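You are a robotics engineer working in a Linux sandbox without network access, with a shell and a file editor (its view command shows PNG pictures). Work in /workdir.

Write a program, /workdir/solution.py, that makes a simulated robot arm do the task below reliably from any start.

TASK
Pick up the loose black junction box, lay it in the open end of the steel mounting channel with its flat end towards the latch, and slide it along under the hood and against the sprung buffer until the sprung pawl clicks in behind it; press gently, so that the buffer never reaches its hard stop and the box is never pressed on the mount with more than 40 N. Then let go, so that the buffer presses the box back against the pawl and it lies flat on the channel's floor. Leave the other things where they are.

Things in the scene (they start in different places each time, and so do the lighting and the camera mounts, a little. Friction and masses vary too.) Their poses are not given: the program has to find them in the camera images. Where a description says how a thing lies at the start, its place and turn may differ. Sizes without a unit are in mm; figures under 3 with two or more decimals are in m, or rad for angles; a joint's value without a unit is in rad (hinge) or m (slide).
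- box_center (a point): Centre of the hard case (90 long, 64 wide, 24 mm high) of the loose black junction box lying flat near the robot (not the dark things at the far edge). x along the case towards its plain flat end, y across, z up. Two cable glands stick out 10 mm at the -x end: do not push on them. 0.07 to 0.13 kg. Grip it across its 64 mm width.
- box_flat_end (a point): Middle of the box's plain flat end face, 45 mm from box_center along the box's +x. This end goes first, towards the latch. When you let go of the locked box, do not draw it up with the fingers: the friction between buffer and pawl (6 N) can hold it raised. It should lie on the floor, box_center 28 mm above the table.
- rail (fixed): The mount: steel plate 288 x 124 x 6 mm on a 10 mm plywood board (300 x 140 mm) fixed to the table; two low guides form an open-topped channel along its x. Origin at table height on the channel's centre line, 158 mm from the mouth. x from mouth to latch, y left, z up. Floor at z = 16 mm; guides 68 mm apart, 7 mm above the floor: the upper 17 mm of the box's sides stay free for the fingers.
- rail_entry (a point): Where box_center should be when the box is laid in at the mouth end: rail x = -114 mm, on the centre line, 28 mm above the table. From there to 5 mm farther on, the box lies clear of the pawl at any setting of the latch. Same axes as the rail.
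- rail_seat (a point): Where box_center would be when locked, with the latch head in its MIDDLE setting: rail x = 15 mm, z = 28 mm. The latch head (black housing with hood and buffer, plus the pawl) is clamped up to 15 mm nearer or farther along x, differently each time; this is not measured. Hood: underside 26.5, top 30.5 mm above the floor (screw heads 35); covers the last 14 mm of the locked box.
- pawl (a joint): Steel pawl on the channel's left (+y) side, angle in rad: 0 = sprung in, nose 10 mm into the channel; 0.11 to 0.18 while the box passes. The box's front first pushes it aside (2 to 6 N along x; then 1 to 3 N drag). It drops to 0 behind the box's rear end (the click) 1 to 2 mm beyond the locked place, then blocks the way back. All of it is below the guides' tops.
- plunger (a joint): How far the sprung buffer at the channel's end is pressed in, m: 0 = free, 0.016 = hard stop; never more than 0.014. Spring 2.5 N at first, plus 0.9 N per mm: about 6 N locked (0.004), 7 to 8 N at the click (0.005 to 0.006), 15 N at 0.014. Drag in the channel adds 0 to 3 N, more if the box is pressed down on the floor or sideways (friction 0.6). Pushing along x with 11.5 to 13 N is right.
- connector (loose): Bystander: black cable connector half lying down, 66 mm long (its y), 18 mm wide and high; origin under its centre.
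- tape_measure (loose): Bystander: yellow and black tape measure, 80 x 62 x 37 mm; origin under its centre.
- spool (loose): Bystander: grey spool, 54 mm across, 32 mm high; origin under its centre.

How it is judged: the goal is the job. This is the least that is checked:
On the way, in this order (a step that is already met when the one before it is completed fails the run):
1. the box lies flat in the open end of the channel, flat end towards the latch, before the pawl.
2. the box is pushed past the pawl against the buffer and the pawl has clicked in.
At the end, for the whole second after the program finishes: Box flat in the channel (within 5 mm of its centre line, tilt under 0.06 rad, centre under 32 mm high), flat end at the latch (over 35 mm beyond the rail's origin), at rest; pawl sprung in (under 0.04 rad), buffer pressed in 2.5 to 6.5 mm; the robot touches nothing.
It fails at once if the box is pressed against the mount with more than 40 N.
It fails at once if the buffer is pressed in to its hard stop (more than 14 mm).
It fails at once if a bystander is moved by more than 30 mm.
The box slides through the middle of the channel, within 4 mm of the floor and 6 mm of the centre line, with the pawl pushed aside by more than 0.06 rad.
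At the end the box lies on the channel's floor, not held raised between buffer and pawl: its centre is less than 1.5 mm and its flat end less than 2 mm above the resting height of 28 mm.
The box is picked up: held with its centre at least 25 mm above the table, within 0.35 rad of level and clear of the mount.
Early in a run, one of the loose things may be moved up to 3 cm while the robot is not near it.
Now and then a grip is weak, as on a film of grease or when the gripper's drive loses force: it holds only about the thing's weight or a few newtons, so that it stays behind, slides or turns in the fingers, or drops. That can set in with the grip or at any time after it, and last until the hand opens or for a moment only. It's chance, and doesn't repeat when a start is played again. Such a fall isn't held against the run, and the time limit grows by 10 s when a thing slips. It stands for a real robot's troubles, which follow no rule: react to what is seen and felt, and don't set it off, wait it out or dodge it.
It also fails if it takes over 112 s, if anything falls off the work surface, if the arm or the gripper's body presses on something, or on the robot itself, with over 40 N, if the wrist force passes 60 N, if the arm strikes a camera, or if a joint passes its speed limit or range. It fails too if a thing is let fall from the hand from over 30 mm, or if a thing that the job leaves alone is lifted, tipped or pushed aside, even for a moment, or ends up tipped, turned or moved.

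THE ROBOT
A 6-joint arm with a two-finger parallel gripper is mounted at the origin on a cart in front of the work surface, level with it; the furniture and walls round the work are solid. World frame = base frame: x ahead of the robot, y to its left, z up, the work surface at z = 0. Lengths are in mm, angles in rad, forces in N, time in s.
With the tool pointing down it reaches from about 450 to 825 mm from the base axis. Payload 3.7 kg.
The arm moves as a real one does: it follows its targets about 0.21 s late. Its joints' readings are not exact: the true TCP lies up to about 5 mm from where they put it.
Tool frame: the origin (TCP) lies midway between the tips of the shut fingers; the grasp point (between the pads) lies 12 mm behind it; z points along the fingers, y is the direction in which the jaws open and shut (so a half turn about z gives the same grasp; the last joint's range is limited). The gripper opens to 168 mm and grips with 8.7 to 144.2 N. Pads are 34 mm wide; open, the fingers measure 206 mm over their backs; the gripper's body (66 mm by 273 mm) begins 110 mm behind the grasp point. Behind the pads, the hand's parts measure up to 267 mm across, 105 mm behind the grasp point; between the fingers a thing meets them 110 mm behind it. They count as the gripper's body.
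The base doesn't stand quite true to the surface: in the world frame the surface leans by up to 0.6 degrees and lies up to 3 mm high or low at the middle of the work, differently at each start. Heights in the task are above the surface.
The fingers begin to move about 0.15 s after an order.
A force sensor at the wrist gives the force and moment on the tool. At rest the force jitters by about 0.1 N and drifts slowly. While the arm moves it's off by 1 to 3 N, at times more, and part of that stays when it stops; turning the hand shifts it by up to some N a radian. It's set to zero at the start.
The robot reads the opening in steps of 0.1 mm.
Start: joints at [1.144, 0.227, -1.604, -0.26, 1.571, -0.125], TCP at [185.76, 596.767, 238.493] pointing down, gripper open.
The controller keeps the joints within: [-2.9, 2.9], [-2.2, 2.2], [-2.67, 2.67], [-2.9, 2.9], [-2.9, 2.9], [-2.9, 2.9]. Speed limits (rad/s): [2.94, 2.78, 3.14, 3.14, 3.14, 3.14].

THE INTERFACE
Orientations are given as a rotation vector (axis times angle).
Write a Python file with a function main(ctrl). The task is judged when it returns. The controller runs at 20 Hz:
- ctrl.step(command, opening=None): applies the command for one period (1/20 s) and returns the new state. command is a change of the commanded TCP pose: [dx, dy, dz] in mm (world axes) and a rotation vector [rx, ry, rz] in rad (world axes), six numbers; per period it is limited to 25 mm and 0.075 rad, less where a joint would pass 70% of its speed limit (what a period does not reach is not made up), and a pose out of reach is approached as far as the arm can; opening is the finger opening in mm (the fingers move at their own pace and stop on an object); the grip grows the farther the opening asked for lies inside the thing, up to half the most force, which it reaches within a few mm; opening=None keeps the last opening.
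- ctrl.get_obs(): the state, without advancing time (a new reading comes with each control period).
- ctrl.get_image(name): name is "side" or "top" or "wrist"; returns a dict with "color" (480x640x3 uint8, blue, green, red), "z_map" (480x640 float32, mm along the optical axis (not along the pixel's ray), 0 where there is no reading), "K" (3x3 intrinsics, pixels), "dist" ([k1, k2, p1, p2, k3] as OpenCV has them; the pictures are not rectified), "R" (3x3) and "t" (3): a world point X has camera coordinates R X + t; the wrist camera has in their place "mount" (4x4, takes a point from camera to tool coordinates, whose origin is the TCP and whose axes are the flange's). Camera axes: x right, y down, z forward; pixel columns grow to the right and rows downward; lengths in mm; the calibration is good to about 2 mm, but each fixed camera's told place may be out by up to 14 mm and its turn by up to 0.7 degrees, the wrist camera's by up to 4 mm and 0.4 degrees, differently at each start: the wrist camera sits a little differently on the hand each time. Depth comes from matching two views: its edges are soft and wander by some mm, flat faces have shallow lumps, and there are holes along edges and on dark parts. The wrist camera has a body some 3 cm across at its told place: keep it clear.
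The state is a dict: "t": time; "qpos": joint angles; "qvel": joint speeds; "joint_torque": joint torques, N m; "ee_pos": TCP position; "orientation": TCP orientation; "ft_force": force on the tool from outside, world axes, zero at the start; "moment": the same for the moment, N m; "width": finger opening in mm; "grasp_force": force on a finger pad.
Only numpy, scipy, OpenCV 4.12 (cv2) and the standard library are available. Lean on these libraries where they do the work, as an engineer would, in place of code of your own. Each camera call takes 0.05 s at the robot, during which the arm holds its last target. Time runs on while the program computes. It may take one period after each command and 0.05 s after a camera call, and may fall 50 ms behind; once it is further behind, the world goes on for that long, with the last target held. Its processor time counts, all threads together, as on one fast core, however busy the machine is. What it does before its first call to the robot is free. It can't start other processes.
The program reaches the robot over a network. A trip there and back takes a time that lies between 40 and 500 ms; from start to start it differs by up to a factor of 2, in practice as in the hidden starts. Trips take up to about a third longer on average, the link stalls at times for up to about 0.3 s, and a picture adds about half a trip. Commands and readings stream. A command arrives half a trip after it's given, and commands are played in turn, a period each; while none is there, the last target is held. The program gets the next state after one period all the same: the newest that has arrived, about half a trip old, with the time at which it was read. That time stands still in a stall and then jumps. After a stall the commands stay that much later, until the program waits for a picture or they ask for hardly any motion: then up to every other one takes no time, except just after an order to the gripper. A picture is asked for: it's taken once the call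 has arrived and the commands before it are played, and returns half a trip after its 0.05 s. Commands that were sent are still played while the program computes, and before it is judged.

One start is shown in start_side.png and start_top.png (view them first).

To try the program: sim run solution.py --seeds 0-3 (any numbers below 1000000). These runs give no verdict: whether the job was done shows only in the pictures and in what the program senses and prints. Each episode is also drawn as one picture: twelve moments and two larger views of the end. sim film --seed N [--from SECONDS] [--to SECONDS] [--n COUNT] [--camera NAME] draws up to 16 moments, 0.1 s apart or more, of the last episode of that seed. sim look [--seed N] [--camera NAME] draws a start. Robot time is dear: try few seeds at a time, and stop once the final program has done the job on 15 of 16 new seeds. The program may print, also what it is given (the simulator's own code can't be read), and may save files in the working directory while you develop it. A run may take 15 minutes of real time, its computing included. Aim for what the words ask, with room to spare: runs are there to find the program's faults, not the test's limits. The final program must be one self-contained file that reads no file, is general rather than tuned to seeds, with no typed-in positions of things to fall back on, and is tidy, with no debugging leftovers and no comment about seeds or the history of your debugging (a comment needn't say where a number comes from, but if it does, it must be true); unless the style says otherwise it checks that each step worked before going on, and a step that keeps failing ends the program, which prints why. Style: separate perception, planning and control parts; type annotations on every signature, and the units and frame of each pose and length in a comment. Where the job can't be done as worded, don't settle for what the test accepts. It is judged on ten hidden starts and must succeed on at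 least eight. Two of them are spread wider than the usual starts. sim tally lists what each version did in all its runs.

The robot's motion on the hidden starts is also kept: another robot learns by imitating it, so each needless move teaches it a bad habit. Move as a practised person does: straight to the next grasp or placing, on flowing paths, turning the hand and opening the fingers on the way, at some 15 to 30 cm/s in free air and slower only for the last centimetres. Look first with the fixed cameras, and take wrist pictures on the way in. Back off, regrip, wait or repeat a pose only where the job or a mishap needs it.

View /workdir/start_side.png

View /workdir/start_top.png

```bash
cd /workdir; ls -la; sim --help; sim run --help; sim look --help; nproc; python3 -V; python3 -c "import matplotlib"
```

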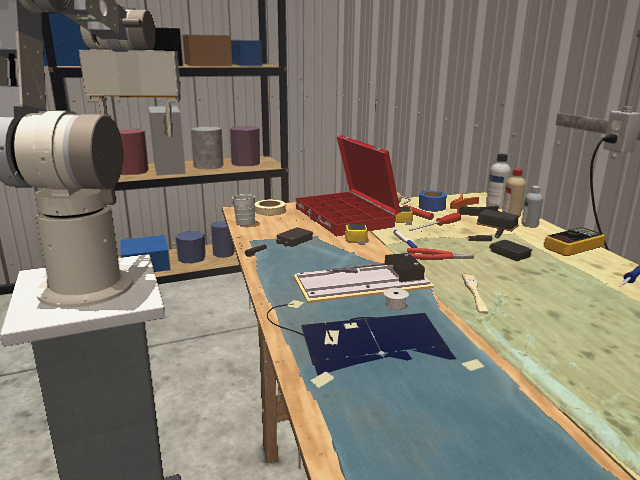

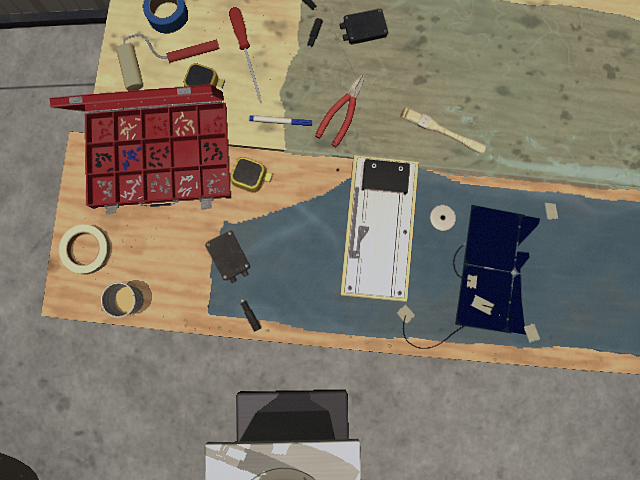

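```text
total 960
drwxr-xr-x  3 agent agent   4096 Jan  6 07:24 .
drwxr-xr-x 23 root  root    4096 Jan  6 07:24 ..
drwxr-xr-x  2 agent agent   4096 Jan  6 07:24 pics
-rw-r--r--  1 agent agent 499831 Jan  1  1970 start_side.png
-rw-r--r--  1 agent agent 465181 Jan  1  1970 start_top.png
usage: sim [-h] {run,look,film,tally} ...

positional arguments:
  {run,look,film,tally}

options:
  -h, --help            show this help message and exit
usage: sim run [-h] [--seeds SEEDS] [--film] program

positional arguments:
  program

options:
  -h, --help     show this help message and exit
  --seeds SEEDS
  --film
usage: sim look [-h] [--seed SEED] [--camera CAMERA]

options:
  -h, --help       show this help message and exit
  --seed SEED
  --camera CAMERA
4
Python 3.13.15
Traceback (most recent call last):
  File "<string>", line 1, in <module>
    import matplotlib
ModuleNotFoundError: No module named 'matplotlib'
```

```bash
cd /workdir; for s in 1 2 3 4 5 6; do sim look --seed $s --camera top; done; sim look --seed 1 --camera wrist; ls pics; sim tally
```

```text
picture: /workdir/pics/look_1.png
picture: /workdir/pics/look_2.png
picture: /workdir/pics/look_3.png
picture: /workdir/pics/look_4.png
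picture: /workdir/pics/look_5.png
picture: /workdir/pics/look_6.png
picture: /workdir/pics/look_7.png
look_1.png
look_2.png
look_3.png
look_4.png
look_5.png
look_6.png
look_7.png
no runs yet
```

```bash
cd /workdir; python3 -c "
import cv2,numpy as np
im=[cv2.imread(f'pics/look_{i}.png') for i in range(1,7)]
print(im[0].shape)
cv2.imwrite('m.png',np.vstack([np.hstack(im[:3]),np.hstack(im[3:])]))"
```

View /workdir/m.png

View /workdir/pics/look_7.png

```text
(480, 640, 3)
```

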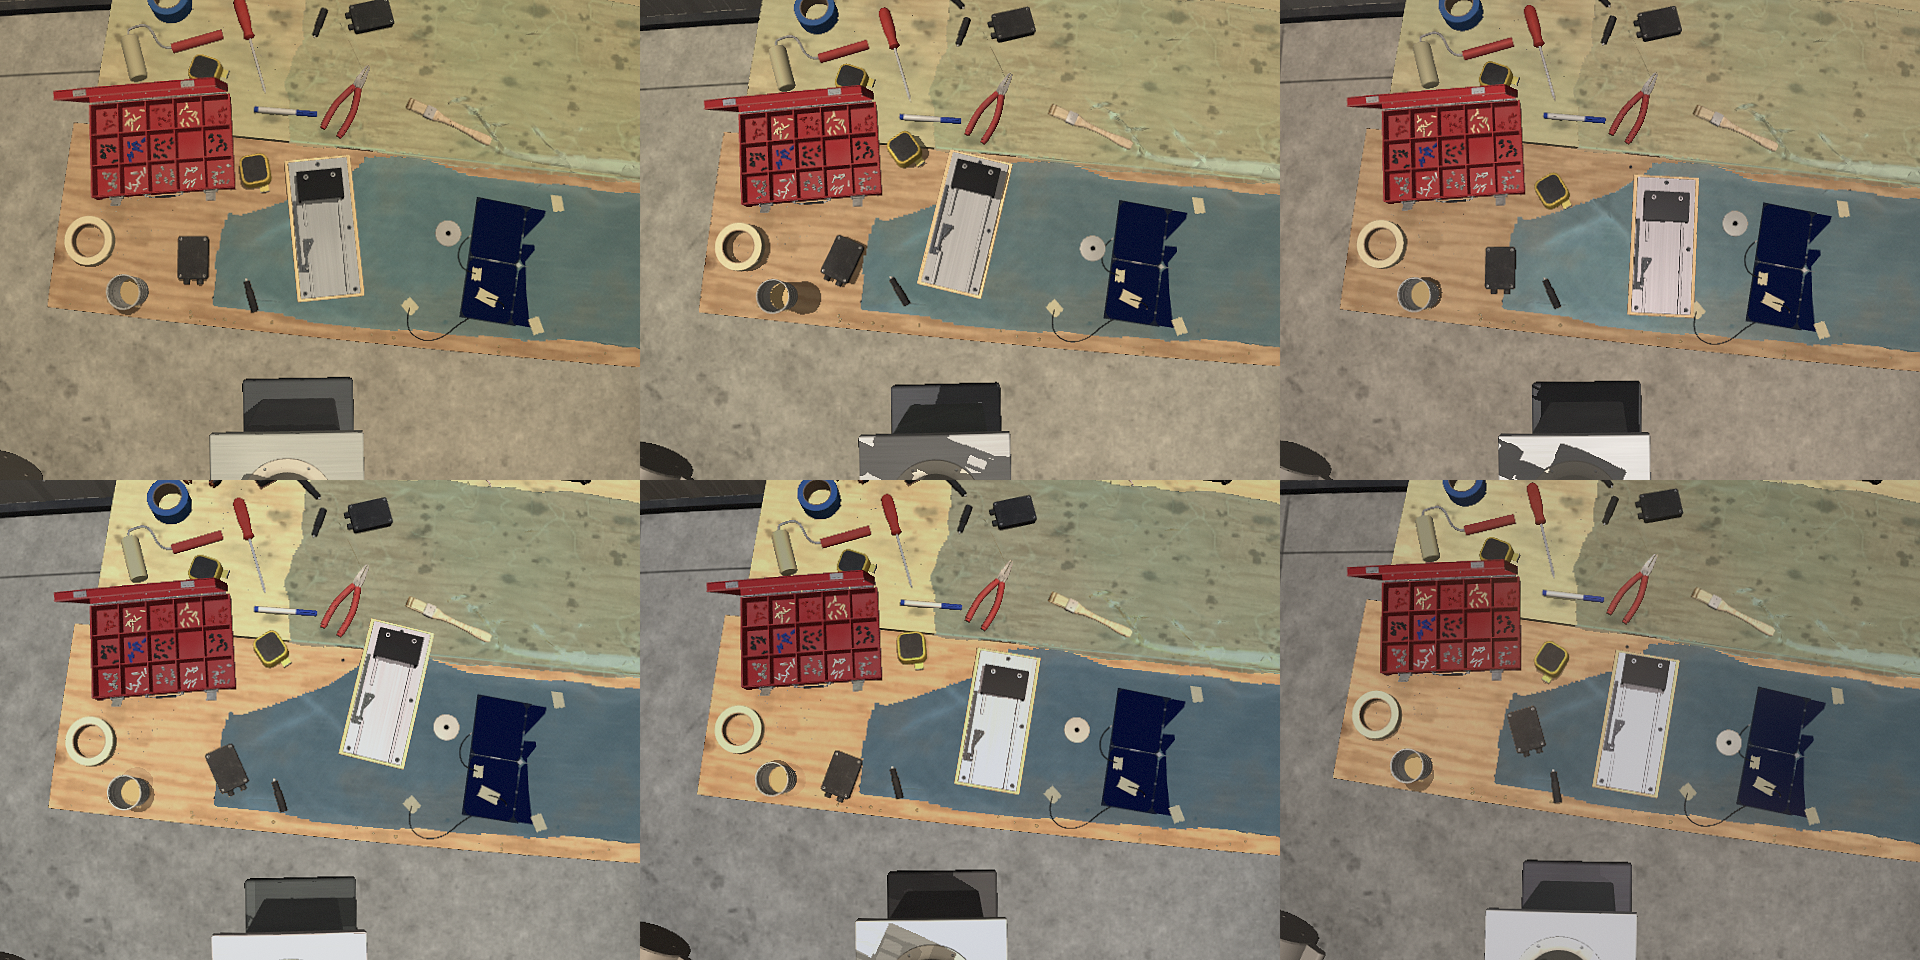

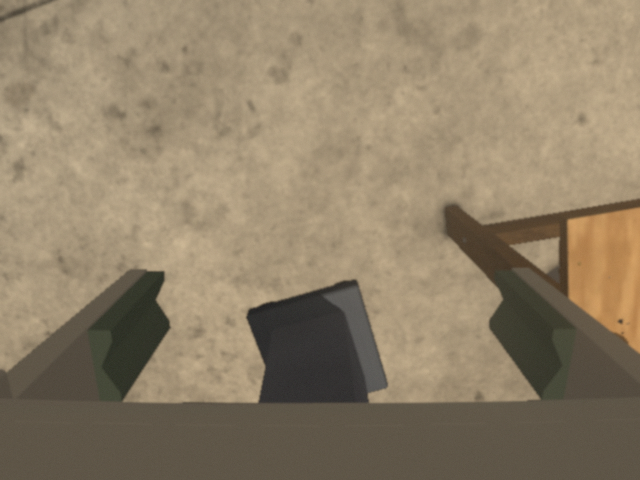

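```bash
cd /workdir; mkdir -p data; cat > probe0.py <<'E'
import numpy as np, pickle, time, os
def main(ctrl):
    o=ctrl.get_obs(); print(o)
    d={'obs':o}
    for n in ('top','side','wrist'):
        d[n]=ctrl.get_image(n); print(n,ctrl.get_obs()['t'],{k:v for k,v in d[n].items() if k not in('color','z_map')})
    pickle.dump(d,open('data/p0_%d.pkl'%len(os.listdir('data')),'wb'))
E
sim run probe0.py --seeds 1; ls data pics
```

```text
seed 1: ran (2.2 s)
  peaks (forces smoothed over 0.04 s; joint_speed as a share of its limit): {'wrist_N': 0.04, 'joint_speed': 0.0}
  printed:
    {'t': 0.0, 'qpos': array([ 1.14390541,  0.22723257, -1.60423421, -0.25952677,  1.5708088 ,
           -0.12509835]), 'qvel': array([-0.0007875 ,  0.00075972, -0.00338521, -0.00064712,  0.00399821,
            0.00254457]), 'joint_torque': array([-3.73481662e-01, -4.48059951e+01,  3.70013546e+01, -8.78732837e+00,
           -2.64267141e-02,  1.02136151e-02]), 'ee_pos': array([185.66828314, 596.58053655, 237.97314929]), 'orientation': array([ 2.52969456e+00,  1.86193764e+00, -1.57768449e-03]), 'ft_force': array([0., 0., 0.]), 'moment': array([0.00748492, 0.00498966, 0.0028204 ]), 'grasp_force': 0.0, 'width': 168.046}
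    top 0.2083 {'K': array([[645.83977379,   0.        , 322.69314365],
           [  0.        , 645.83977379, 233.10663531],
           [  0.        ,   0.        ,   1.        ]]), 'dist': array([-0.12987824,  0.        ,  0.        ,  0.        ,  0.        ]), 'R': array([[-1.89373508e-02, -9.99820661e-01,  1.52300232e-04],
           [-9.95602981e-01,  1.88434874e-02, -9.17585260e-02],
           [ 9.17392002e-02, -1.88929396e-03, -9.95781276e-01]]), 't': array([ -56.0796024 ,  552.72519676, 1302.80728138])}
    side 0.4583 {'K': array([[526.73549261,   0.        , 330.45449611],
           [  0.        , 526.73549261, 237.46531151],
           [  0.        ,   0.        ,   1.        ]]), 'dist': array([0.01646534, 0.        , 0.        , 0.        , 0.        ]), 'R': array([[ 0.9064999 , -0.42175743, -0.01945774],
           [-0.17824649, -0.34052109, -0.92318664],
           [ 0.38273506,  0.84033687, -0.38385912]]), 't': array([-561.83550868,   95.1317675 , 1181.11284682])}
    wrist 0.8167 {'K': array([[462.69914848,   0.        , 322.07382606],
           [  0.        , 462.69914848, 235.78552111],
           [  0.        ,   0.        ,   1.        ]]), 'dist': array([-0.06081761,  0.        ,  0.        ,  0.        ,  0.        ]), 'mount': array([[ 4.91586474e-04, -9.59076380e-01, -2.83147058e-01,
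             9.64967109e+01],
           [ 9.99999786e-01,  3.49289547e-04,  5.53037760e-04,
            -6.38280919e+00],
           [-4.31505146e-04, -2.83147269e-01,  9.59076346e-01,
            -2.18993627e+02],
           [ 0.00000000e+00,  0.00000000e+00,  0.00000000e+00,
             1.00000000e+00]])}
1 run
data:
p0_0.pkl

pics:
look_1.png
look_2.png
look_3.png
look_4.png
look_5.png
look_6.png
look_7.png
```

```bash
cd /workdir; cat > util.py <<'E'
import numpy as np, cv2, pickle
from scipy.spatial.transform import Rotation as Rot
def cloud(im,R,t):
    v,u=np.mgrid[:480,:640]
    n=cv2.undistortPoints(np.stack([u,v],-1).reshape(-1,1,2).astype(np.float32),im['K'],im['dist']).reshape(480,640,2)
    z=im['z_map']; P=np.dstack([n*z[...,None],z])
    return (P-t)@R
def wristRt(im,o):
    T=np.eye(4);T[:3,:3]=Rot.from_rotvec(o['orientation']).as_matrix();T[:3,3]=o['ee_pos']
    C=np.linalg.inv(T@im['mount']); return C[:3,:3],C[:3,3]
def hm(W,z,lo=-10,hi=60):
    c=cv2.applyColorMap(np.clip((W[...,2]-lo)/(hi-lo)*255,0,255).astype(np.uint8),cv2.COLORMAP_TURBO); c[z==0]=0; return c
E
python3 -c "
from util import *
d=pickle.load(open('data/p0_0.pkl','rb'));im=d['top']
W=cloud(im,im['R'],im['t'])
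a=np.vstack([im['color'][130:340,130:480],hm(W,im['z_map'])[130:340,130:480]])
cv2.imwrite('m.png',cv2.resize(a,None,fx=3,fy=3,interpolation=cv2.INTER_NEAREST))
for p in [(193,258),(325,250),(320,185),(400,250),(250,295),(125,292),(448,232),(255,170),(200,195),(90,240)]: print(p,W[p[1],p[0]])
"
```

View /workdir/m.png

```text
(193, 258) [505.60298317 203.33012819  16.94978395]
(325, 250) [517.70316426 -70.6841099    9.73459946]
(320, 185) [649.99920806 -62.8580576   35.94171696]
(400, 250) [ 515.50215594 -228.23382825   -3.14330138]
(250, 295) [427.30388809  86.26526366   9.29749358]
(125, 292) [437.12290066 348.11710046  13.35986503]
(448, 232) [ 549.15621655 -325.99283089   23.23678512]
(255, 170) [686.00746228  71.76695448  25.78676544]
(200, 195) [640.82236729 192.91277686  -6.02025018]
(90, 240) [548.66603332 430.03628118  -1.43106609]
```

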